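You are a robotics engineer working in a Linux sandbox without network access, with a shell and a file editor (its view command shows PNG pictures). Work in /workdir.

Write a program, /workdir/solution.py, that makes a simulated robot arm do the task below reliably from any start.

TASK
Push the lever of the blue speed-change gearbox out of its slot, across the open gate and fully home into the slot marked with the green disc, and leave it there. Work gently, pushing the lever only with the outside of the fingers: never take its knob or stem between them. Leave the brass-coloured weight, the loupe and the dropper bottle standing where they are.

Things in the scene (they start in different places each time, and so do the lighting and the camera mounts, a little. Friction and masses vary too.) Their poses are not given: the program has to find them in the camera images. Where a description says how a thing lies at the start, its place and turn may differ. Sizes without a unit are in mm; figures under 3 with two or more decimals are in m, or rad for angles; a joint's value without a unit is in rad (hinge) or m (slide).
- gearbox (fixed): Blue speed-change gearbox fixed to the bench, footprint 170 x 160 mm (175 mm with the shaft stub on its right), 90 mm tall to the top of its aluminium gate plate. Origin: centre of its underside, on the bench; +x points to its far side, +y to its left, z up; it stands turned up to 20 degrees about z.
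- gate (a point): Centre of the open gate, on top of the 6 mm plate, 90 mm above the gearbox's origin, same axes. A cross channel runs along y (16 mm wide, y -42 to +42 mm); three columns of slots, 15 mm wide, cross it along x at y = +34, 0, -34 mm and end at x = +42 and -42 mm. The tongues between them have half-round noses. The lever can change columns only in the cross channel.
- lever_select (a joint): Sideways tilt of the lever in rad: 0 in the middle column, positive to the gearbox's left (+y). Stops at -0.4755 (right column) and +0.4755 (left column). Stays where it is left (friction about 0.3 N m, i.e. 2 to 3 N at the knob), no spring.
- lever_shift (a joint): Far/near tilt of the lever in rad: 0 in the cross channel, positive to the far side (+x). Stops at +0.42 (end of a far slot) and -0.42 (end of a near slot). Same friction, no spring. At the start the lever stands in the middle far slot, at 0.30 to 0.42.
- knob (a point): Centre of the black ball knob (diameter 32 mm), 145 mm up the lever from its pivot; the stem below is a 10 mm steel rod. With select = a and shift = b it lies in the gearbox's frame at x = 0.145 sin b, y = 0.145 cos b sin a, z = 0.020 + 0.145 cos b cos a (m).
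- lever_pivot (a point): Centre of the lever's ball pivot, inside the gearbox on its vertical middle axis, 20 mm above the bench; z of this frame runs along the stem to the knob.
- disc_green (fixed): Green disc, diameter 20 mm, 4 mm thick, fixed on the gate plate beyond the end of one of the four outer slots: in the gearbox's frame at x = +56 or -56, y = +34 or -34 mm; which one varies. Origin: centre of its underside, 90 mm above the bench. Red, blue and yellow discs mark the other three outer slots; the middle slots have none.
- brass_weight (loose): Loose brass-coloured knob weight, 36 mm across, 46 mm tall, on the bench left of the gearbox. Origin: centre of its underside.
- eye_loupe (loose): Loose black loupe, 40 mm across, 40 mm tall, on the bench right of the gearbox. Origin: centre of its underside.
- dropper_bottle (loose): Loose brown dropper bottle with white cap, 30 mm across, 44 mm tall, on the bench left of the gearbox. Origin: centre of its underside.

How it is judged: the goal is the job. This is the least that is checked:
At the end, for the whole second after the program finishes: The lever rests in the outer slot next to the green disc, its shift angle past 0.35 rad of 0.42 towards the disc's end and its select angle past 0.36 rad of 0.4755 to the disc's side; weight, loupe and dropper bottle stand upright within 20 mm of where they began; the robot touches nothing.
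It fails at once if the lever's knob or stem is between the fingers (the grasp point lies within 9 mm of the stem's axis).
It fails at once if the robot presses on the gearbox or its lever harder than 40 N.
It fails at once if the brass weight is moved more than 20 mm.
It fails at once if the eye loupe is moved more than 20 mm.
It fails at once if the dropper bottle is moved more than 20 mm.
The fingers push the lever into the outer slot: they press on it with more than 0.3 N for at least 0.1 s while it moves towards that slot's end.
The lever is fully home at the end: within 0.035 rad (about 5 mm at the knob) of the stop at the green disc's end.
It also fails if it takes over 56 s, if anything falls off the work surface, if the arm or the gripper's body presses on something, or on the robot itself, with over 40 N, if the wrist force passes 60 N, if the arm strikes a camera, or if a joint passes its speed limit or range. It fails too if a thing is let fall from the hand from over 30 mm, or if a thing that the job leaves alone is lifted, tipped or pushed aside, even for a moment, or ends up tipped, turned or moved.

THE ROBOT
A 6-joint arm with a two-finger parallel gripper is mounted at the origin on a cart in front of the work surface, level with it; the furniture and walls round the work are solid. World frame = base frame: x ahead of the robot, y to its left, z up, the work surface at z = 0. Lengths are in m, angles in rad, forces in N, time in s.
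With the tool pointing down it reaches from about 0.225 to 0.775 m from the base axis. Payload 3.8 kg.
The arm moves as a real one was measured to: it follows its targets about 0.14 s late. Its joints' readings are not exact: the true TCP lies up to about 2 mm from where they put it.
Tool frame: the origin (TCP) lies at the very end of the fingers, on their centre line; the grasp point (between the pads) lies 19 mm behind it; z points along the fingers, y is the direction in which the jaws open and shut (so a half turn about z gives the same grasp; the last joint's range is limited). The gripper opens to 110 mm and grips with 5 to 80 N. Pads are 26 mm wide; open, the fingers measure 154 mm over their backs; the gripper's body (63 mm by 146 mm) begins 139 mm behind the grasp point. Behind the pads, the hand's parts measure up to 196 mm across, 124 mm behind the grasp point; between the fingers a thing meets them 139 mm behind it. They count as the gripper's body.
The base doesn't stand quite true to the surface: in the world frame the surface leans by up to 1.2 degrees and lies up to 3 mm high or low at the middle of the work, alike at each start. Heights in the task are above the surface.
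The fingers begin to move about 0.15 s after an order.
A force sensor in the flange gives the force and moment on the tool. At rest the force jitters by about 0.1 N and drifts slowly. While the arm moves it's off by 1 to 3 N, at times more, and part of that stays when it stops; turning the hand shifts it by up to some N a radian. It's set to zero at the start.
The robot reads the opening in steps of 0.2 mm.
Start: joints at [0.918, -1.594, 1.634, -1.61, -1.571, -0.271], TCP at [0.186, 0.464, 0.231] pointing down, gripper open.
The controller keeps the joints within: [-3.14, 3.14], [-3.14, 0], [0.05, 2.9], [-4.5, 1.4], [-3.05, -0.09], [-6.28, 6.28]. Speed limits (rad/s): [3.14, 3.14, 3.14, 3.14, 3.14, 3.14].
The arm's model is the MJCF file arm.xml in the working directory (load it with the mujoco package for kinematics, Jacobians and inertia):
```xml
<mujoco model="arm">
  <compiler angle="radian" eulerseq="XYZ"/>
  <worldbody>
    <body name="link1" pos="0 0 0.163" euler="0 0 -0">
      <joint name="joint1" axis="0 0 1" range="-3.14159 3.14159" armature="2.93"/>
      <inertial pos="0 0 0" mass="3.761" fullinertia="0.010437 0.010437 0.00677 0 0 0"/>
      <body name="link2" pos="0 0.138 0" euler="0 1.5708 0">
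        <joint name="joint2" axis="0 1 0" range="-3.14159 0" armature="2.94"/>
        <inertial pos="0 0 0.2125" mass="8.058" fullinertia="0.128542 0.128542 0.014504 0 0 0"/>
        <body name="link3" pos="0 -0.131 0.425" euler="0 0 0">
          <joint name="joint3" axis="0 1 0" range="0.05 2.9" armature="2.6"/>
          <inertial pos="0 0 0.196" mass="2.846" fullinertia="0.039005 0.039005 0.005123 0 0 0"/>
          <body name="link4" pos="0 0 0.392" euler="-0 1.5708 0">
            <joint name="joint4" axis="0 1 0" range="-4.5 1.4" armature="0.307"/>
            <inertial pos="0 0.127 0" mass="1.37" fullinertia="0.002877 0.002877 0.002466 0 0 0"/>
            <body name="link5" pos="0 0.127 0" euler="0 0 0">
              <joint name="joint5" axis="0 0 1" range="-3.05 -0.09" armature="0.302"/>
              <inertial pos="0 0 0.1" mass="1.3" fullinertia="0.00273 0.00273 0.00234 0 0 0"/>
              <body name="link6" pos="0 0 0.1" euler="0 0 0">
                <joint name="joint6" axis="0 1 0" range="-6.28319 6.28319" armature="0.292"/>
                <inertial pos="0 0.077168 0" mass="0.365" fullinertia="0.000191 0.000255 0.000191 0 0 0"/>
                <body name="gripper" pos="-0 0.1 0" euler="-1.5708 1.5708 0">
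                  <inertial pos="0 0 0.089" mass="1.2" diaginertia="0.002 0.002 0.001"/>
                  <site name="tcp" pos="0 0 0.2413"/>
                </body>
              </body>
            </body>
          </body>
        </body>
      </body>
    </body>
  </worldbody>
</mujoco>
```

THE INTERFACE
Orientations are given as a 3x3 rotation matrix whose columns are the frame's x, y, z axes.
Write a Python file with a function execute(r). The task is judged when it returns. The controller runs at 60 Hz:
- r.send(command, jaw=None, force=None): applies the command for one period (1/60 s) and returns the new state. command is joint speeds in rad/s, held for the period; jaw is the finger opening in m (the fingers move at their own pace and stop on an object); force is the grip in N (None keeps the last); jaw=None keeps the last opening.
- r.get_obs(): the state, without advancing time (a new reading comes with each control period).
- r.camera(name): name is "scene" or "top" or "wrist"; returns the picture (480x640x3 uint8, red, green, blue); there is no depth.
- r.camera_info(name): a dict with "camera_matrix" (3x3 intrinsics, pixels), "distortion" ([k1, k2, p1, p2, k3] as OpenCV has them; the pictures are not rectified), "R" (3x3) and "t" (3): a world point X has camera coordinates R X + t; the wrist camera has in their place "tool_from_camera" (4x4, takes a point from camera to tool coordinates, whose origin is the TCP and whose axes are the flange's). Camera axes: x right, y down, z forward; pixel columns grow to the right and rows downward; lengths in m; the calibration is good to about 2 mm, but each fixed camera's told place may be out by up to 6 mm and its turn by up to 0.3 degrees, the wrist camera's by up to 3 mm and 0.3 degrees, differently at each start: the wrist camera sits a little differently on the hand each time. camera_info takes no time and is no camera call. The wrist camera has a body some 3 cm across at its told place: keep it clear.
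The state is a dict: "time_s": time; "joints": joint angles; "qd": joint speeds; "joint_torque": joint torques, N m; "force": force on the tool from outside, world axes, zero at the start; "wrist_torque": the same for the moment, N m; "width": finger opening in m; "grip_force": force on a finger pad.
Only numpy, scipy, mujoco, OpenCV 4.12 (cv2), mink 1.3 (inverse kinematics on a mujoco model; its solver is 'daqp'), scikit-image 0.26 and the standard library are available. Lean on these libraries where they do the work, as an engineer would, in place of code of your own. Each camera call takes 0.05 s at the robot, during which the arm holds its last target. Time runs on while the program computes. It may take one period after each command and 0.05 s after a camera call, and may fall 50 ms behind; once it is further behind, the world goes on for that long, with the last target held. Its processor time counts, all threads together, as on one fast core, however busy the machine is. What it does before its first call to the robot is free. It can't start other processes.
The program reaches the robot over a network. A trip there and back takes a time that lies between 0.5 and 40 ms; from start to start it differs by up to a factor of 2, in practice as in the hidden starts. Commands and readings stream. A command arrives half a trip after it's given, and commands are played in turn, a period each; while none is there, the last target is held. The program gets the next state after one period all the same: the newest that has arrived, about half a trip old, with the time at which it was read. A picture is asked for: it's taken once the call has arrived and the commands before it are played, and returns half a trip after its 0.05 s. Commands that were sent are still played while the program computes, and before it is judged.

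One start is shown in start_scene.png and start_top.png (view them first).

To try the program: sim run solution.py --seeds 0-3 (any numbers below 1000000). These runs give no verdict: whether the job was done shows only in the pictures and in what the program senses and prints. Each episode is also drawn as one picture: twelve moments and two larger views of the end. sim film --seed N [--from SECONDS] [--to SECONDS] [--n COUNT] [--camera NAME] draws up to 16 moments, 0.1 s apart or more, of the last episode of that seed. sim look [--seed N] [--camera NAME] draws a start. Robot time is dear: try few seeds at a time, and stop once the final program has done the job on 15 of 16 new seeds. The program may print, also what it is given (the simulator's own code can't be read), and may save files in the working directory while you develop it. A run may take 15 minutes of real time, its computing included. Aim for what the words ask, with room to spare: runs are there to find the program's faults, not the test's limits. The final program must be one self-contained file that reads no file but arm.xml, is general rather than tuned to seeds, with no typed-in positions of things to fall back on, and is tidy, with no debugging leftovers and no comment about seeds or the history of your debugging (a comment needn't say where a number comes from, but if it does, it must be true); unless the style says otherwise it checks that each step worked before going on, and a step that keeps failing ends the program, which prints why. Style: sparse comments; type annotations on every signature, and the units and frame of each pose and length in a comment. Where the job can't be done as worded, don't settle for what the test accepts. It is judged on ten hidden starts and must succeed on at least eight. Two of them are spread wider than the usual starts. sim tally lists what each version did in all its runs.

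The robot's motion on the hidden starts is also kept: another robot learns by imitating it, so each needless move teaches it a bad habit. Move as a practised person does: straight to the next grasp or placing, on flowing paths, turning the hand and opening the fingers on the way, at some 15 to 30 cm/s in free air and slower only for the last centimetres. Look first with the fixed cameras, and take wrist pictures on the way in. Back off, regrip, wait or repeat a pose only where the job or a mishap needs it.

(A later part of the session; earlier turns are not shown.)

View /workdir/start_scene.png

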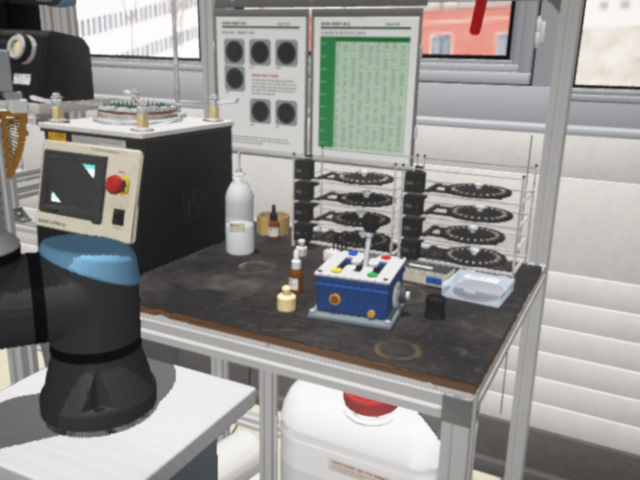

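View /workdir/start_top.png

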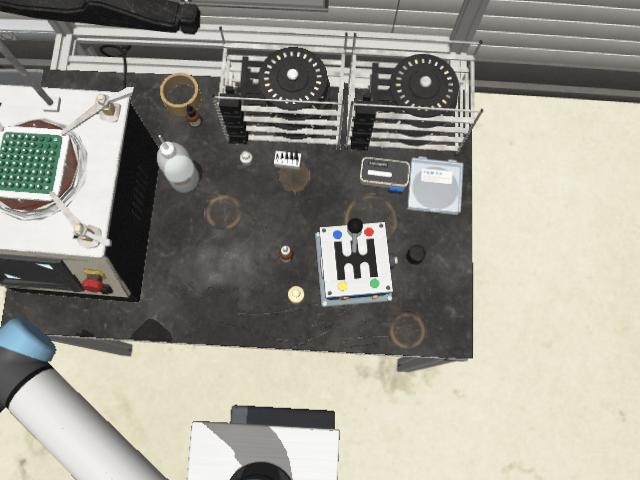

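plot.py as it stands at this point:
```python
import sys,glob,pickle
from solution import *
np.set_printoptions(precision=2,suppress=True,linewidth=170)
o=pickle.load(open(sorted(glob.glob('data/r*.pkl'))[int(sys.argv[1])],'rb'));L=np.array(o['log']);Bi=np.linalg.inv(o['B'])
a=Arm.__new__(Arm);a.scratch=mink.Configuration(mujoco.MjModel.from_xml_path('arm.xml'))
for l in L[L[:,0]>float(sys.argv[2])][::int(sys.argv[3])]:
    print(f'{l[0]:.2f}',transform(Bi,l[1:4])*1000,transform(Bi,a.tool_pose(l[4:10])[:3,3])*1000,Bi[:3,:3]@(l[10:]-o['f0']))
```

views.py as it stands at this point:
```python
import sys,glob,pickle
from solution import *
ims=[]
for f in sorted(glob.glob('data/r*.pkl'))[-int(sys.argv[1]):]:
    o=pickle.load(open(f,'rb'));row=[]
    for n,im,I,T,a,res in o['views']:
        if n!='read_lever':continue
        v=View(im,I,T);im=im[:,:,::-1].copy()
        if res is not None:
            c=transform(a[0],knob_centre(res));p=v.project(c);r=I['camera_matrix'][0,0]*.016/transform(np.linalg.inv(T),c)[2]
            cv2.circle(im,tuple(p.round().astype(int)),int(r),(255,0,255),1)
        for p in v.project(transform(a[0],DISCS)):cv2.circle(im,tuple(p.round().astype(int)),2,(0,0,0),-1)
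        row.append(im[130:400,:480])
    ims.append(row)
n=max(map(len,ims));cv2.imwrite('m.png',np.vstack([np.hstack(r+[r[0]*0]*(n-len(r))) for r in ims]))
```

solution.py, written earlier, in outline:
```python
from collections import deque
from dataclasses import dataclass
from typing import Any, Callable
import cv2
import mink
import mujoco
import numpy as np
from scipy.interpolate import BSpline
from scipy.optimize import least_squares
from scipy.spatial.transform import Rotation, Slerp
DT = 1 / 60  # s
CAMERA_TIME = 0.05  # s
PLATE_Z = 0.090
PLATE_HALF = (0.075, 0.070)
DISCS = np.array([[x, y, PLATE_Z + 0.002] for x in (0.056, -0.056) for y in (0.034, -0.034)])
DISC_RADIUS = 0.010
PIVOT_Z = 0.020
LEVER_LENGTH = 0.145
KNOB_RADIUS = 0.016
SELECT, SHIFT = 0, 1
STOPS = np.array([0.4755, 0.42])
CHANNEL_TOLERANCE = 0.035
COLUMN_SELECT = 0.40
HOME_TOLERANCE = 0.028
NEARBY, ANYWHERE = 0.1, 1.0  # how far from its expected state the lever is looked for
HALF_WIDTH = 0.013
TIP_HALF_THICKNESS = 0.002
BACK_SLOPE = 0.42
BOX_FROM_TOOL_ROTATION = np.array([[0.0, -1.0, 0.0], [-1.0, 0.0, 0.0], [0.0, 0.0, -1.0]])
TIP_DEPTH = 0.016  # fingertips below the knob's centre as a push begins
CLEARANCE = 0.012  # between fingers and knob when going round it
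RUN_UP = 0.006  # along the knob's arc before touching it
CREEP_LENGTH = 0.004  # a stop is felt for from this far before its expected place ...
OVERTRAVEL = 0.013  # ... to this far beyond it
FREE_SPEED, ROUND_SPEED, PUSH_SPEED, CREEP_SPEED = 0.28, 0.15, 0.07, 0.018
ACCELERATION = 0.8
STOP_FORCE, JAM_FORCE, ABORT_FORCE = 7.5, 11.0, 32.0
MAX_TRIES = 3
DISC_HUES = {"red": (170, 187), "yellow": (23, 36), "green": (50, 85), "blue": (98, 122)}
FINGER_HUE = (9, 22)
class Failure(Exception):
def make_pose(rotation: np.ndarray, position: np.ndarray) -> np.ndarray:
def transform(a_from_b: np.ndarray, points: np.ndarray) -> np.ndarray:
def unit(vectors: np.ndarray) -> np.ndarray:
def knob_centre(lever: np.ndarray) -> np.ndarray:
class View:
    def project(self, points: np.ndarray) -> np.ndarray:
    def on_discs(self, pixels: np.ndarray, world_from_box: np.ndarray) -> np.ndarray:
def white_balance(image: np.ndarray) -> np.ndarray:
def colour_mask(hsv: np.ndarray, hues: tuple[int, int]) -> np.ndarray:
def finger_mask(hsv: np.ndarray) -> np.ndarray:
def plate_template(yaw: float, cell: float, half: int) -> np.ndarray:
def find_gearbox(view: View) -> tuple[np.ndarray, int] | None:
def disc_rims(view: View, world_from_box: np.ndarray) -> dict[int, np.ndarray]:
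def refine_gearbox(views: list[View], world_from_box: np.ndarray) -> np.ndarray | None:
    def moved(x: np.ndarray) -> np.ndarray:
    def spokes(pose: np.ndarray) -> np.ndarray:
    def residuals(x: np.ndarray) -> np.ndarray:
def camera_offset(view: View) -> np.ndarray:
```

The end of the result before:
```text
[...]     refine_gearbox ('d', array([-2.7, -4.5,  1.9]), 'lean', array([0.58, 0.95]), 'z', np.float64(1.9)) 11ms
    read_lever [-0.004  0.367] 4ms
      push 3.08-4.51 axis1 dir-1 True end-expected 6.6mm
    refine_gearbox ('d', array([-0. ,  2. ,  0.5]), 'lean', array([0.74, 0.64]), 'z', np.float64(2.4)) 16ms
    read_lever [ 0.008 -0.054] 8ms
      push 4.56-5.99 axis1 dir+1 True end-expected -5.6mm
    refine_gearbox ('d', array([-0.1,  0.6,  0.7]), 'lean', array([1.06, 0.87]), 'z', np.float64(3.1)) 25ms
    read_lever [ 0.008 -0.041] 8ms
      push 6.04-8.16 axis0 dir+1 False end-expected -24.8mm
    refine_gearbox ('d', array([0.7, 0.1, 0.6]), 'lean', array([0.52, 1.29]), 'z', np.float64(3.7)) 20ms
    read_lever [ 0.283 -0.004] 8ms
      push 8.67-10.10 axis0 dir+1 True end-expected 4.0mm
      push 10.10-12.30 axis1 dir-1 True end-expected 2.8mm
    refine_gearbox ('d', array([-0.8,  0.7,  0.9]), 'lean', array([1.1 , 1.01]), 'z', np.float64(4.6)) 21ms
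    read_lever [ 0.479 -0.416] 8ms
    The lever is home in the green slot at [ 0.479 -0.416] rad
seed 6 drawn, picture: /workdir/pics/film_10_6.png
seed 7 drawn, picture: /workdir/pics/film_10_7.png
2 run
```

```bash
cd /workdir; sed -n '18,60p;290,520p' solution.py; python plot.py -1 3.3 4 | head -14
```

```text

DT = 1 / 60  # s
CAMERA_TIME = 0.05  # s

# Gearbox, m and rad, box frame.
PLATE_Z = 0.090
PLATE_HALF = (0.075, 0.070)
DISCS = np.array([[x, y, PLATE_Z + 0.002] for x in (0.056, -0.056) for y in (0.034, -0.034)])
DISC_RADIUS = 0.010
PIVOT_Z = 0.020
LEVER_LENGTH = 0.145
KNOB_RADIUS = 0.016
SELECT, SHIFT = 0, 1
STOPS = np.array([0.4755, 0.42])
CHANNEL_TOLERANCE = 0.035
COLUMN_SELECT = 0.40
HOME_TOLERANCE = 0.028
NEARBY, ANYWHERE = 0.1, 1.0  # how far from its expected state the lever is looked for

# The shut fingers form a wedge, m and rad, tool frame. The backs face along the box's x.
HALF_WIDTH = 0.013
TIP_HALF_THICKNESS = 0.002
BACK_SLOPE = 0.42
BOX_FROM_TOOL_ROTATION = np.array([[0.0, -1.0, 0.0], [-1.0, 0.0, 0.0], [0.0, 0.0, -1.0]])

# Motion, m, m/s, m/s^2 and N.
TIP_DEPTH = 0.016  # fingertips below the knob's centre as a push begins
CLEARANCE = 0.012  # between fingers and knob when going round it
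RUN_UP = 0.006  # along the knob's arc before touching it
CREEP_LENGTH = 0.004  # a stop is felt for from this far before its expected place ...
OVERTRAVEL = 0.013  # ... to this far beyond it
FREE_SPEED, ROUND_SPEED, PUSH_SPEED, CREEP_SPEED = 0.28, 0.15, 0.07, 0.018
ACCELERATION = 0.8
STOP_FORCE, JAM_FORCE, ABORT_FORCE = 7.5, 11.0, 32.0
MAX_TRIES = 3

# OpenCV hue ranges; hue wraps at 180.
DISC_HUES = {"red": (170, 187), "yellow": (23, 36), "green": (50, 85), "blue": (98, 122)}
FINGER_HUE = (9, 22)


class Failure(Exception):
    """A step of the job could not be done."""
        self.target = mink.Configuration(model)
        self.scratch = mink.Configuration(model)
        self.task = mink.FrameTask("tcp", "site", position_cost=1.0, orientation_cost=0.3)
        self.limits = [mink.ConfigurationLimit(model),
                       mink.VelocityLimit(model, {f"joint{i}": 2.0 for i in range(1, 7)})]
        self.camera_shift: np.ndarray | None = None  # m, camera frame
        self.state = robot.get_obs()
        self.forces = deque([self.state["force"]], maxlen=20)  # N, world frame
        self.target.update(self.state["joints"])

    def tool_pose(self, joints: np.ndarray) -> np.ndarray:
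        """world_from_tool, m."""
        self.scratch.update(joints)
        return self.scratch.get_transform_frame_to_world("tcp", "site").as_matrix()

    def commanded(self) -> np.ndarray:
        """The last world_from_tool (m) sent."""
        return self.tool_pose(self.target.q)

    def step(self, world_from_tool: np.ndarray) -> None:
        """Head for a pose (m) for one period, fingers shut."""
        self.task.set_target(mink.SE3.from_matrix(world_from_tool))
        speeds = mink.solve_ik(self.target, [self.task], DT, "daqp", 1e-8, limits=self.limits)
        self.target.integrate_inplace(speeds, DT)
        self.state = self.robot.send(speeds, jaw=0.0, force=20.0)
        self.forces.append(self.state["force"])
        if np.linalg.norm(self.force(3)) > ABORT_FORCE:
            raise Failure("the hand has run into something")

    def force(self, periods: int) -> np.ndarray:
        """Mean force on the tool over the last periods, N, world frame."""
        return np.mean(list(self.forces)[-periods:], axis=0)

    def top_view(self) -> View:
        info = self.robot.camera_info("top")
        image = white_balance(self.robot.camera("top"))
        return View(image, info, np.linalg.inv(make_pose(info["R"], info["t"])))

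    def wrist_view(self) -> tuple[View, np.ndarray]:
        """A wrist picture and the world_from_tool (m) at which it was taken."""
        info = self.robot.camera_info("wrist")
        before = self.state
        image = white_balance(self.robot.camera("wrist"))
        after = self.state = self.robot.get_obs()
        # The picture is exposed as the call begins, between these two readings.
        share = CAMERA_TIME / max(after["time_s"] - before["time_s"], CAMERA_TIME)
        joints = after["joints"] + share * (before["joints"] - after["joints"])
        world_from_tool = self.tool_pose(joints)
        view = View(image, info, world_from_tool @ info["tool_from_camera"])
        if self.camera_shift is None:
            self.camera_shift = camera_offset(view)
        view.world_from_camera = view.world_from_camera @ make_pose(np.eye(3), self.camera_shift)
        return view, world_from_tool


# ---------------------------------------------------------------- the job


@dataclass
class Stroke:
    """A push that takes one of the lever's angles from its start state to a goal."""
    start: np.ndarray
    axis: int
    goal: float

    @property
    def sign(self) -> float:
        return float(np.sign(self.goal - self.start[self.axis]))

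    @property
    def direction(self) -> np.ndarray:
        """Level unit vector, box frame."""
        return self.sign * np.eye(3)[0 if self.axis == SHIFT else 1]

    def tips(self, angles: np.ndarray) -> np.ndarray:
        """TCP positions (n, 3), m, box frame, that touch the knob at the given angles."""
        levers = np.tile(self.start, (len(angles), 1))
        levers[:, self.axis] = angles
        # The fingers rise as the ball rolls on them, so that friction does not drag it down.
        depth = TIP_DEPTH - KNOB_RADIUS * np.clip(self.sign * (angles - self.start[self.axis]), 0, 0.5)
        if self.axis == SHIFT:
            gap = TIP_HALF_THICKNESS + depth * np.tan(BACK_SLOPE) + KNOB_RADIUS / np.cos(BACK_SLOPE)
        else:
            gap = np.full_like(depth, HALF_WIDTH + KNOB_RADIUS)
        return knob_centre(levers) - np.outer(gap, self.direction) - np.outer(depth, [0, 0, 1])


class Shifter:
    def __init__(self, arm: Arm) -> None:
        self.arm = arm
        for _ in range(MAX_TRIES):
            found = find_gearbox(arm.top_view())
            if found:
                break
        else:
            raise Failure("the top camera shows no gate plate with a green disc")
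        self.world_from_box, green = found  # m
        self.home = STOPS * np.sign(DISCS[green, [1, 0]])
        self.lever = np.array([0.0, STOPS[SHIFT]])
        self.rest_force = np.zeros(3)  # N, world frame
        self.views: deque[View] = deque(maxlen=2)

    def to_box(self, world_from_tool: np.ndarray) -> np.ndarray:
        """The TCP of a tool pose, m, box frame."""
        return (np.linalg.inv(self.world_from_box) @ world_from_tool)[:3, 3]

    def follow(self, path: np.ndarray, limits: np.ndarray | float,
               halt: Callable[[], bool] | None = None) -> bool:
        """Run along a path (m, box frame) within speed limits (m/s); True if halt cut it short."""
        points = transform(self.world_from_box, schedule(path, limits))
        rotations = [self.arm.commanded()[:3, :3], self.world_from_box[:3, :3] @ BOX_FROM_TOOL_ROTATION]
        share = np.minimum(np.arange(1, len(points) + 1) / (0.75 * len(points)), 1)
        turning = Slerp([0, 1], Rotation.from_matrix(rotations))(share**2 * (3 - 2 * share))
        for rotation, point in zip(turning.as_matrix(), points):
            self.arm.step(make_pose(rotation, point))
            if halt and halt():
                return True
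        return False

    def move(self, controls: np.ndarray, speed: float) -> None:
        """Curve from the present target past control points (m, box frame) to the last one."""
        self.follow(spline(np.vstack([self.to_box(self.arm.commanded()), controls])), speed)

    def way_round(self, end: np.ndarray) -> np.ndarray:
        """Control points (m, box frame) that lead round the knob, never over it, to a point."""
        knob = knob_centre(self.lever)
        here = self.to_box(self.arm.commanded())
        first, last = (np.arctan2(*(point - knob)[[1, 0]]) for point in (here, end))
        sweep = (last - first + np.pi) % (2 * np.pi) - np.pi
        if abs(sweep) < np.pi / 6:
            return end[None]
        count = 2 + int(abs(sweep) / (np.pi / 3))
        bearings = first + np.linspace(0, sweep, count)
        radius = KNOB_RADIUS + HALF_WIDTH + CLEARANCE * np.r_[1.0, np.full(count - 2, 2.0), 1.0]
        ring = knob[:2] + radius[:, None] * np.c_[np.cos(bearings), np.sin(bearings)]
        return np.vstack([np.c_[ring, np.linspace(here[2], end[2], count)], end])

    def approach(self) -> None:
        """Swing in past the lever's left, stop behind the knob and measure gate and lever there."""
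        start = self.arm.commanded()[:3, 3]
        # Bowing towards the base keeps the hand off the bench until it faces the gearbox; m, world.
        bow = np.r_[0.78 * (start[:2] + self.world_from_box[:2, 3]) / 2, start[2]]
        hook = np.array([[-0.05, 0.08, 0.21], [0.115, 0.075, 0.17], [0.102, 0.0, 0.145]])  # m, box frame
        self.move(np.vstack([transform(np.linalg.inv(self.world_from_box), bow), hook]), FREE_SPEED)
        self.rest_force = self.arm.force(20)
        for _ in range(MAX_TRIES):
            if self.measure(NEARBY * 1.5):
                return
            self.move(self.to_box(self.arm.commanded()) + [0.0, -0.015, 0.015], ROUND_SPEED)
        raise Failure("the wrist camera cannot make out the discs and the knob")

    def measure(self, span: float, pushing: bool = False) -> bool:
        """Update gearbox and lever, the latter within span (rad), from a wrist picture."""
        view, world_from_tool = self.arm.wrist_view()
        pose = refine_gearbox([*self.views, view], self.world_from_box)
        if pose is not None:
            self.world_from_box = pose
            self.views.append(view)
        lever = read_lever(view, self.world_from_box, self.lever, span) if self.views else None
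        if lever is None:
            return False
        if pushing:
            # The arm trails its target, so the last of the push is still to come.
            lever[SHIFT] += (self.to_box(self.arm.commanded()) - self.to_box(world_from_tool))[0] / LEVER_LENGTH
        self.lever = lever
        return True

    def search(self) -> None:
        """Find the lever wherever it is; if the fingers hide the knob, look from its right."""
        for attempt in range(MAX_TRIES):
            if self.measure(ANYWHERE):
                return
            aside = [0.0, -0.055 - 0.015 * attempt, 0.0]  # m, box frame
            self.move(self.way_round(knob_centre(self.lever) + aside), ROUND_SPEED)
        raise Failure("the wrist camera cannot find the knob")

    def push(self, stroke: Stroke, to_stop: bool) -> bool:
        """Go round the knob and push it; True if it ran freely and met its stop where one is due."""
        before, beyond = stroke.sign * np.array([RUN_UP, OVERTRAVEL if to_stop else 0.0]) / LEVER_LENGTH
        angles = np.linspace(stroke.start[stroke.axis] - before, stroke.goal + beyond, 80)
        tips = stroke.tips(angles)
        near_stop = to_stop & (stroke.sign * (stroke.goal - angles) * LEVER_LENGTH < CREEP_LENGTH)
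        lead_in = spline(np.vstack([self.to_box(self.arm.commanded()), self.way_round(tips[0])]))[:-1]
        limits = np.r_[np.full(len(lead_in), ROUND_SPEED), np.where(near_stop, CREEP_SPEED, PUSH_SPEED)]

        def progress() -> int:
            tip = self.to_box(self.arm.tool_pose(self.arm.state["joints"]))
            return int(np.abs((tips - tip) @ stroke.direction).argmin())

        def resisted() -> bool:
            force = (self.rest_force - self.arm.force(3)) @ self.world_from_box[:3, :3] @ stroke.direction
            return force > (STOP_FORCE if near_stop[progress()] else JAM_FORCE)

        halted = self.follow(np.vstack([lead_in, tips]), limits, resisted)
        jammed = halted and not near_stop[progress()]
        self.lever = stroke.start.copy()
        self.lever[stroke.axis] = angles[progress()] if jammed else stroke.goal
        return not jammed and halted == to_stop

    def withdraw(self, stroke: Stroke) -> None:
        """Back away from the knob and rise a little."""
        here = self.to_box(self.arm.commanded())
        away = np.outer([-0.015, -0.03], stroke.direction) + [[0.0, 0.0, 0.0], [0.0, 0.0, 0.02]]  # m
        self.move(here + away, ROUND_SPEED)

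    def in_column(self) -> bool:
        return self.lever[SELECT] * np.sign(self.home[SELECT]) > COLUMN_SELECT

    def is_home(self) -> bool:
        return self.in_column() and self.lever[SHIFT] * np.sign(self.home[SHIFT]) > STOPS[SHIFT] - HOME_TOLERANCE

    def shift(self) -> None:
        """Make whichever push the lever's state calls for until it is seen to be home."""
        tries = {"into the cross channel": 0, "across the gate": 0, "home": 0}
        while not self.is_home():
            if self.in_column():
                name, stroke = "home", Stroke(self.lever, SHIFT, self.home[SHIFT])
            elif abs(self.lever[SHIFT]) < CHANNEL_TOLERANCE:
                name, stroke = "across the gate", Stroke(self.lever, SELECT, self.home[SELECT])
            else:
                name, stroke = "into the cross channel", Stroke(self.lever, SHIFT, 0.0)
            tries[name] += 1
            if tries[name] > MAX_TRIES:
                raise Failure(f"the lever will not go {name}; it stands at {self.lever.round(3)} rad")

            if not self.push(stroke, to_stop=stroke.goal != 0):
                self.withdraw(stroke)
                self.search()
            elif name == "home":
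                self.withdraw(stroke)
                if not self.measure(NEARBY):
3.31 [ 86.65  -3.77 135.95] [ 97.82  -2.28 139.88] [ 0.25 -0.1   0.66]
3.38 [ 83.45  -4.11 135.25] [ 92.32  -3.04 137.91] [-0.64 -0.42  1.09]
3.44 [ 79.63  -4.12 136.83] [ 87.49  -3.61 136.43] [-1.28  0.28  0.43]
3.51 [ 75.37  -4.14 138.74] [ 83.42  -3.92 136.35] [-0.46 -0.44  0.12]
3.58 [ 71.1   -4.15 140.61] [ 79.5   -4.05 137.46] [ 1.28  1.2  -0.12]
3.64 [ 66.77  -4.16 142.37] [ 75.53  -4.08 139.17] [ 1.94  1.35 -0.16]
3.71 [ 62.4   -4.18 144.02] [ 71.29  -4.08 140.9 ] [ 2.5   0.34 -0.01]
3.77 [ 57.99  -4.19 145.54] [ 66.95  -4.09 142.57] [ 2.1   0.36 -0.49]
3.84 [ 53.54  -4.19 146.93] [ 62.57  -4.15 144.17] [ 1.15 -0.18 -0.12]
3.91 [ 49.05  -4.2  148.21] [ 58.16  -4.17 145.67] [ 1.4  -0.6   1.08]
3.98 [ 44.53  -4.21 149.36] [ 53.71  -4.16 147.06] [ 2.31  0.19 -0.13]
4.04 [ 39.97  -4.21 150.38] [ 49.2   -4.17 148.32] [ 2.83  1.13 -1.11]
4.11 [ 35.39  -4.22 151.27] [ 44.67  -4.18 149.45] [ 1.86 -0.35 -0.48]
4.17 [ 30.79  -4.22 152.03] [ 40.12  -4.18 150.47] [ 1.49 -0.58  0.39]
Exception ignored on flushing sys.stdout:
BrokenPipeError: [Errno 32] Broken pipe
```

```bash
cd /workdir; python - <<'E'
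s=open('solution.py').read()
s=s.replace("# Bowing towards the base keeps the hand off the bench until it faces the gearbox; m, world.","# Bowing towards the base keeps the hand clear of tall things at the bench's left; m, world frame.")
s=s.replace("# m\n        self.move(here + away","# m, box frame\n        self.move(here + away")
open('solution.py','w').write(s)
E
cat > t2.py <<'E'
from solution import *
import itertools
class R:
    def __init__(s): s.q=np.array([0.918,-1.594,1.634,-1.61,-1.571,-0.271]);s.Q=[];s.v=0
    def get_obs(s): return dict(joints=s.q.copy(),force=np.zeros(3),time_s=0)
    def send(s,v,**k): s.q+=v*DT;s.Q.append(s.q.copy());s.v=max(s.v,abs(v).max());return s.get_obs()
for x,y,yaw in itertools.product((.42,.65),(-.26,.07),(-28,28)):
    r=R();S=Shifter.__new__(Shifter);S.arm=Arm(r);S.world_from_box=B=make_pose(Rotation.from_euler('z',yaw,degrees=True).as_matrix(),[x,y,0]);S.measure=lambda *a:True
    S.approach();P=np.array([S.arm.tool_pose(q)[:3,3] for q in r.Q]);d=transform(np.linalg.inv(B),P)-knob_centre(np.array([.03,.42]))
    c=min(np.min(np.sqrt(np.maximum(abs(d[:,0])-.002-z*.446,0)**2+np.maximum(abs(d[:,1])-.013,0)**2+(d[:,2]+z)**2)) for z in np.linspace(0,.06,20))-.016
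    m=np.hypot(np.maximum(.37-P[:,0],0),np.maximum(.30-P[:,1],0)).min()
    print(x,y,yaw,'machine',round(m,3),'knob',round(c,3),'end',S.to_box(S.arm.commanded()).round(4),'v',round(r.v,2),'q3',round(r.q[2],2))
E
python t2.py; sim run solution.py --seeds 100-115
```

```text
0.42 -0.26 -28 machine 0.154 knob 0.018 end [0.102 0.    0.145] v 1.05 q3 1.57
0.42 -0.26 28 machine 0.158 knob 0.018 end [0.102 0.    0.145] v 1.66 q3 1.69
0.42 0.07 -28 machine 0.114 knob 0.018 end [0.102 0.    0.145] v 0.81 q3 1.8
0.42 0.07 28 machine 0.133 knob 0.018 end [0.102 0.    0.145] v 1.59 q3 1.77
0.65 -0.26 -28 machine 0.104 knob 0.018 end [0.102 0.    0.145] v 1.05 q3 0.74
0.65 -0.26 28 machine 0.109 knob 0.018 end [0.102 0.    0.145] v 1.28 q3 0.91
0.65 0.07 -28 machine 0.043 knob 0.018 end [0.102 0.    0.145] v 0.77 q3 1.05
0.65 0.07 28 machine 0.056 knob 0.018 end [0.102 0.    0.145] v 1.25 q3 1.01
seed 100: ran (10.76 s)
  peaks (forces smoothed over 0.04 s; joint_speed as a share of its limit): {'wrist_N': 9.4, 'joint_speed': 0.26}
  printed:
    The lever is home in the green slot at [-0.467 -0.421] rad
seed 101: ran (11.09 s)
  peaks (forces smoothed over 0.04 s; joint_speed as a share of its limit): {'wrist_N': 10.14, 'joint_speed': 0.33}
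  printed:
    The lever is home in the green slot at [-0.467 -0.434] rad
seed 102: ran (10.39 s)
  peaks (forces smoothed over 0.04 s; joint_speed as a share of its limit): {'wrist_N': 9.58, 'joint_speed': 0.3}
  printed:
    The lever is home in the green slot at [-0.475  0.412] rad
seed 103: ran (11.17 s)
  peaks (forces smoothed over 0.04 s; joint_speed as a share of its limit): {'wrist_N': 9.97, 'joint_speed': 0.4}
  printed:
    The lever is home in the green slot at [0.483 0.425] rad
seed 104: ran (10.86 s)
  peaks (forces smoothed over 0.04 s; joint_speed as a share of its limit): {'wrist_N': 10.14, 'joint_speed': 0.28}
  printed:
    The lever is home in the green slot at [-0.471  0.413] rad
seed 105: ran (10.85 s)
  peaks (forces smoothed over 0.04 s; joint_speed as a share of its limit): {'wrist_N': 10.25, 'joint_speed': 0.3}
  printed:
    The lever is home in the green slot at [-0.463 -0.425] rad
seed 106: ran (12.4 s)
  peaks (forces smoothed over 0.04 s; joint_speed as a share of its limit): {'wrist_N': 9.83, 'joint_speed': 0.34}
  printed:
    The lever is home in the green slot at [-0.479  0.417] rad
seed 107: ran (10.84 s)
  peaks (forces smoothed over 0.04 s; joint_speed as a share of its limit): {'wrist_N': 9.8, 'joint_speed': 0.4}
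  printed:
    The lever is home in the green slot at [-0.471 -0.433] rad
seed 108: ran (11.37 s)
  peaks (forces smoothed over 0.04 s; joint_speed as a share of its limit): {'wrist_N': 10.42, 'joint_speed': 0.31}
  printed:
    The lever is home in the green slot at [0.483 0.425] rad
seed 109: ran (10.81 s)
  peaks (forces smoothed over 0.04 s; joint_speed as a share of its limit): {'wrist_N': 10.16, 'joint_speed': 0.3}
  printed:
    The lever is home in the green slot at [-0.475  0.412] rad
seed 110: ran (10.59 s)
  peaks (forces smoothed over 0.04 s; joint_speed as a share of its limit): {'wrist_N': 10.37, 'joint_speed': 0.35}
  printed:
    The lever is home in the green slot at [ 0.488 -0.416] rad
seed 111: ran (11.12 s)
  peaks (forces smoothed over 0.04 s; joint_speed as a share of its limit): {'wrist_N': 10.01, 'joint_speed': 0.41}
  printed:
    The lever is home in the green slot at [ 0.491 -0.413] rad
seed 112: ran (10.94 s)
  peaks (forces smoothed over 0.04 s; joint_speed as a share of its limit): {'wrist_N': 10.1, 'joint_speed': 0.28}
  printed:
    The lever is home in the green slot at [-0.475  0.409] rad
seed 113: ran (11.27 s)
  peaks (forces smoothed over 0.04 s; joint_speed as a share of its limit): {'wrist_N': 9.36, 'joint_speed': 0.38}
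  printed:
    The lever is home in the green slot at [0.487 0.429] rad
seed 114: ran (10.91 s)
  peaks (forces smoothed over 0.04 s; joint_speed as a share of its limit): {'wrist_N': 10.2, 'joint_speed': 0.37}
  printed:
    The lever is home in the green slot at [-0.471  0.409] rad
seed 115: ran (10.57 s)
  peaks (forces smoothed over 0.04 s; joint_speed as a share of its limit): {'wrist_N': 9.84, 'joint_speed': 0.39}
  printed:
    The lever is home in the green slot at [-0.475  0.412] rad
seed 100 drawn, picture: /workdir/pics/film_26_100.png
seed 101 drawn, picture: /workdir/pics/film_26_101.png
seed 102 drawn, picture: /workdir/pics/film_26_102.png
seed 103 drawn, picture: /workdir/pics/film_26_103.png
seed 104 drawn, picture: /workdir/pics/film_26_104.png
seed 105 drawn, picture: /workdir/pics/film_26_105.png
seed 106 drawn, picture: /workdir/pics/film_26_106.png
seed 107 drawn, picture: /workdir/pics/film_26_107.png
seed 108 drawn, picture: /workdir/pics/film_26_108.png
seed 109 drawn, picture: /workdir/pics/film_26_109.png
seed 110 drawn, picture: /workdir/pics/film_26_110.png
seed 111 drawn, picture: /workdir/pics/film_26_111.png
seed 112 drawn, picture: /workdir/pics/film_26_112.png
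seed 113 drawn, picture: /workdir/pics/film_26_113.png
seed 114 drawn, picture: /workdir/pics/film_26_114.png
seed 115 drawn, picture: /workdir/pics/film_26_115.png
16 run
```

```bash
cd /workdir; python -c "
import cv2,numpy as np
ims=[cv2.resize(cv2.imread(f'pics/film_26_{s}.png')[675:,:600],(400,300),interpolation=cv2.INTER_AREA) for s in range(100,116)]
cv2.imwrite('m.png',np.vstack([np.hstack(ims[k:k+4]) for k in range(0,16,4)]))"
cat solution.py hook.py > dev.py; sim run dev.py --seeds 106; cp m.png ends.png; python views.py 1
```

View /workdir/ends.png

View /workdir/m.png

```text
seed 106: ran (12.4 s)
  peaks (forces smoothed over 0.04 s; joint_speed as a share of its limit): {'wrist_N': 9.83, 'joint_speed': 0.34}
  printed:
    find_gearbox (array([ 0.521, -0.209]), -3, 1) 36ms
    refine_gearbox ('d', array([2.4, 3.9, 6.2]), 'lean', array([0.54, 0.57]), 'z', np.float64(6.2)) 10ms
    read_lever [-0.004  0.358] 8ms
      push 3.56-4.78 axis1 dir-1 True end-expected -5.8mm
    refine_gearbox ('d', array([0.4, 0.9, 0.4]), 'lean', array([0.4 , 0.58]), 'z', np.float64(6.6)) 12ms
    read_lever None 4ms
    refine_gearbox ('d', array([-0.1,  0.4, -0.1]), 'lean', array([0.48, 0.61]), 'z', np.float64(6.5)) 16ms
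    read_lever None 12ms
    refine_gearbox ('d', array([-1.4,  0.6, -0.9]), 'lean', array([1.16, 0.47]), 'z', np.float64(5.6)) 21ms
    read_lever [ 0.004 -0.009] 12ms
      push 5.72-8.42 axis0 dir-1 True end-expected 3.0mm
      push 8.42-10.60 axis1 dir+1 True end-expected 2.3mm
    refine_gearbox ('d', array([0.7, 0.3, 0.8]), 'lean', array([0.52, 0.41]), 'z', np.float64(6.4)) 24ms
    read_lever [-0.479  0.417] 4ms
    The lever is home in the green slot at [-0.479  0.417] rad
seed 106 drawn, picture: /workdir/pics/film_27_106.png
1 run
```

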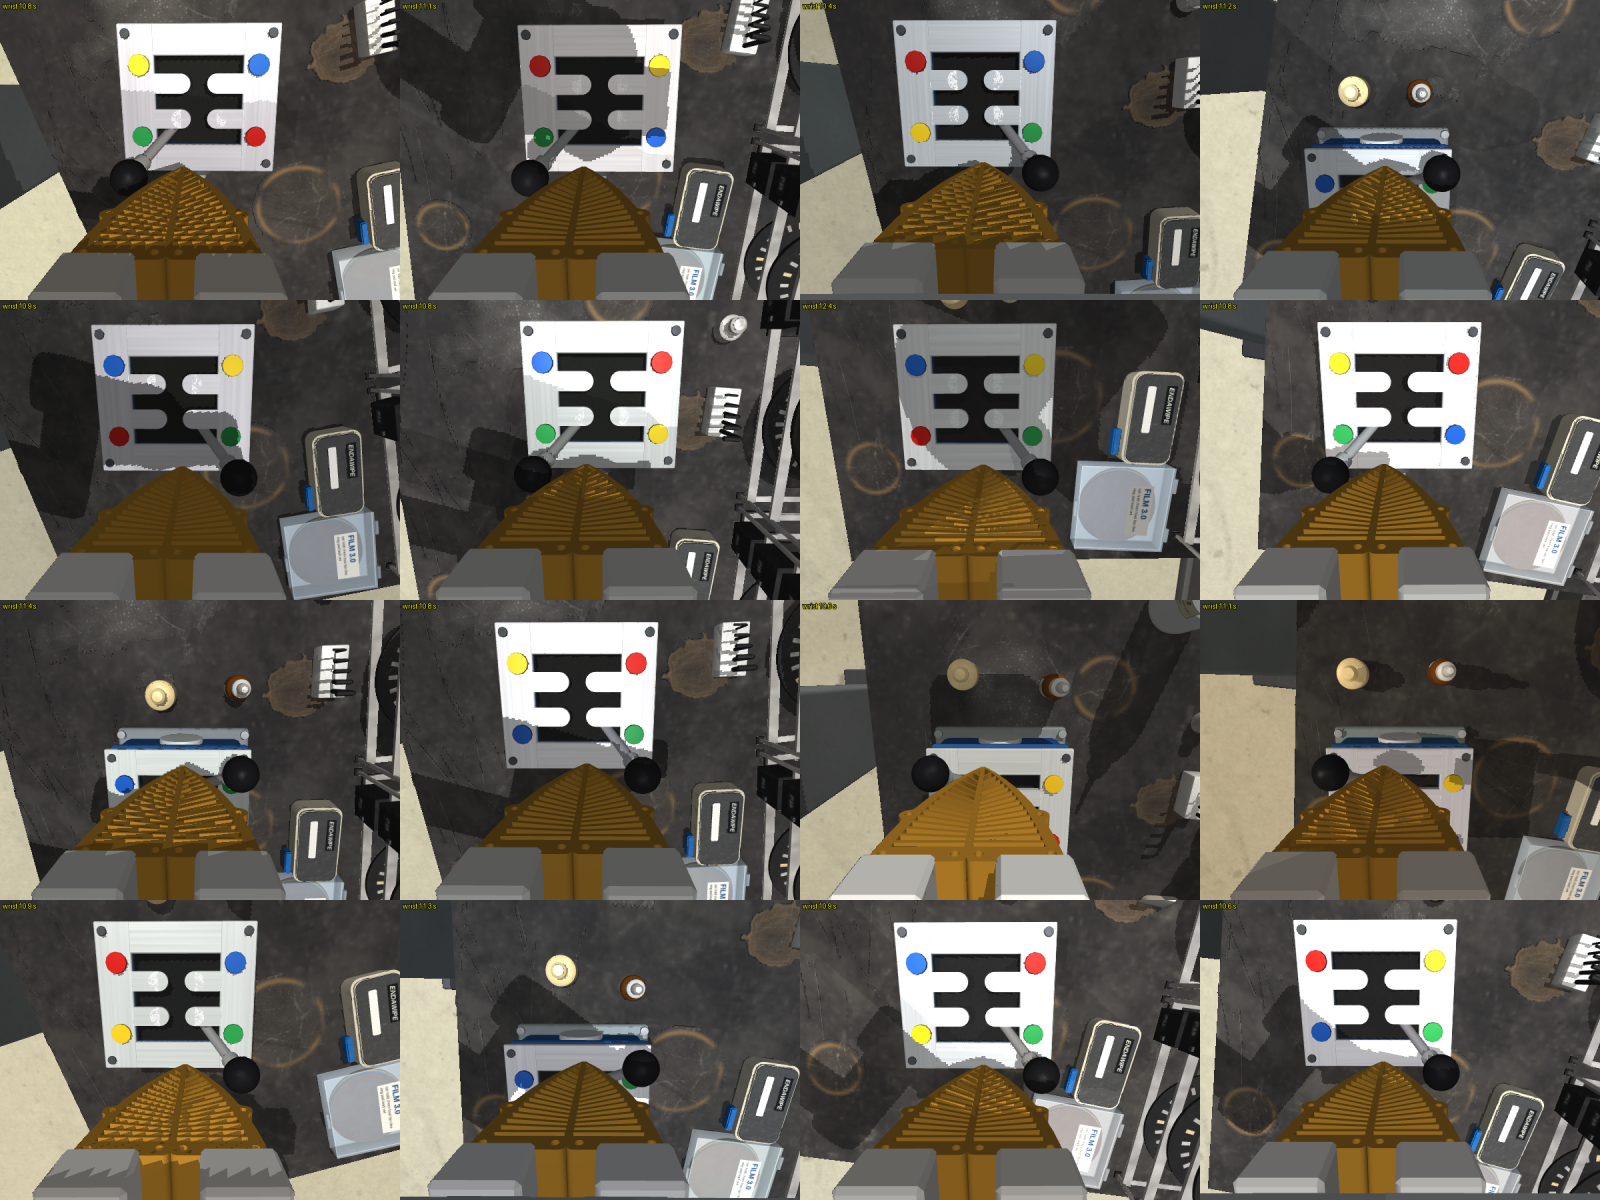

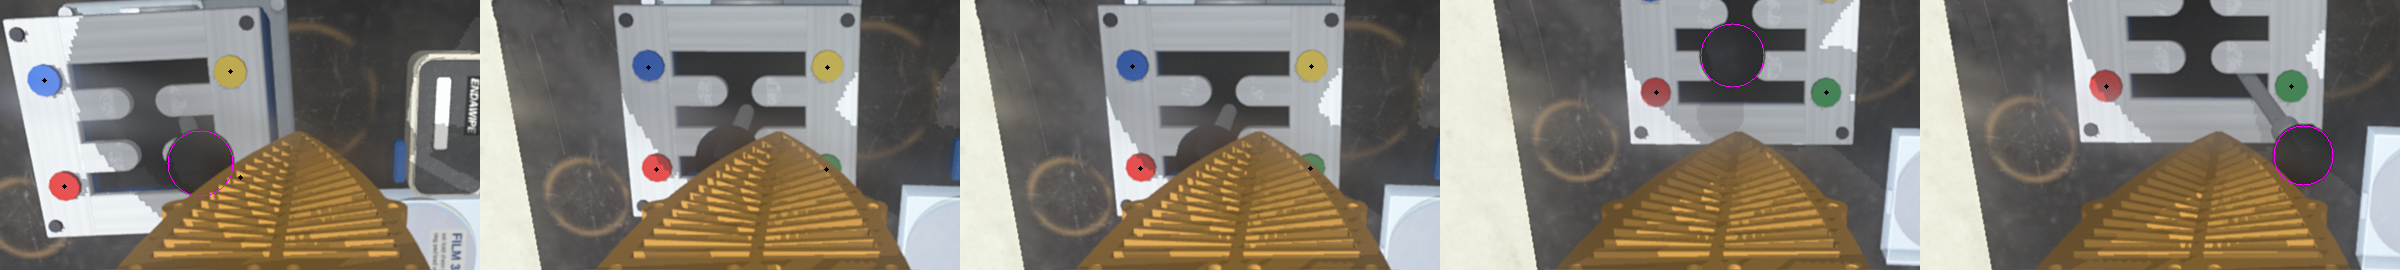

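```bash
cd /workdir; a=$(sim look --seed 110 --camera top | cut -d' ' -f2); b=$(sim look --seed 111 --camera top| cut -d' ' -f2); python -c "
import cv2,numpy as np
cv2.imwrite('pics/check.png',np.hstack([cv2.resize(cv2.imread(f)[140:380,200:500],None,fx=2,fy=2) for f in ('$a','$b')]))"
sim tally; rm -rf core.py probe.py dev.py devinj.py inj.py hook.py ed*.py t.py t2.py plot.py views.py m.png ends.png top.png scene.png data __pycache__; ls
```

View /workdir/pics/check.png

```text
version 1, probe.py: 1 runs, on seeds 0; peak wrist force 0 N, highest fall 0 mm, largest shift of a thing to be left alone 0 mm
version 2, probe.py: 1 runs, on seeds 0; peak wrist force 2 N, highest fall 0 mm, largest shift of a thing to be left alone 0 mm
version 3, dev.py: 2 runs, on seeds 0-1; peak wrist force 11 N, highest fall 0 mm, largest shift of a thing to be left alone 0 mm
version 4, dev.py: 4 runs, on seeds 2-5; peak wrist force 10 N, highest fall 0 mm, largest shift of a thing to be left alone 0 mm
version 5, devinj.py: 2 runs, on seeds 6-7; peak wrist force 12 N, highest fall 0 mm, largest shift of a thing to be left alone 0 mm
version 6, solution.py as it stands: 16 runs, on seeds 100-115; peak wrist force 10 N, highest fall 0 mm, largest shift of a thing to be left alone 0 mm
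version 7, dev.py: 1 runs, on seeds 106; peak wrist force 10 N, highest fall 0 mm, largest shift of a thing to be left alone 0 mm
arm.xml
pics
solution.py
start_scene.png
start_top.png
```

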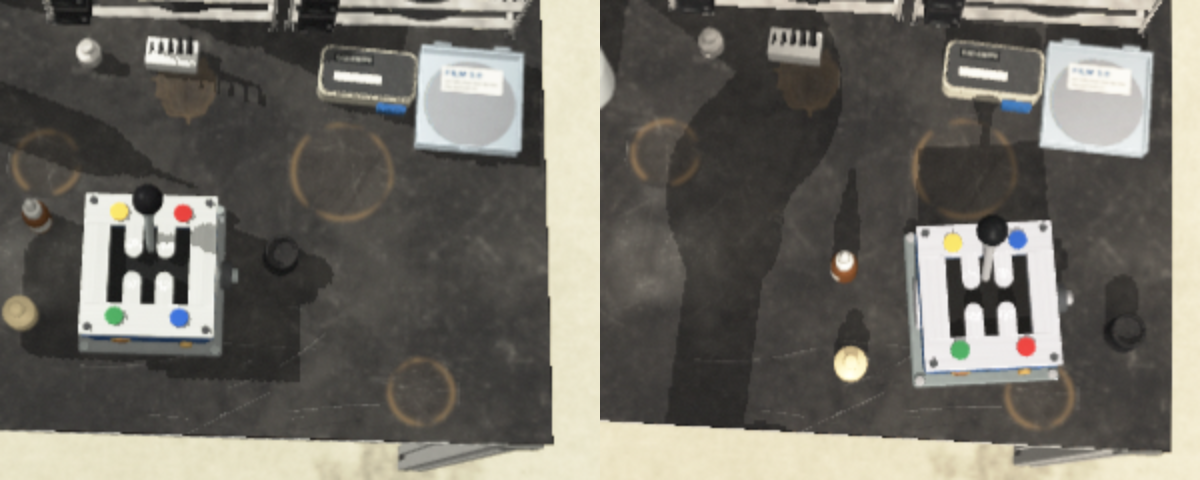

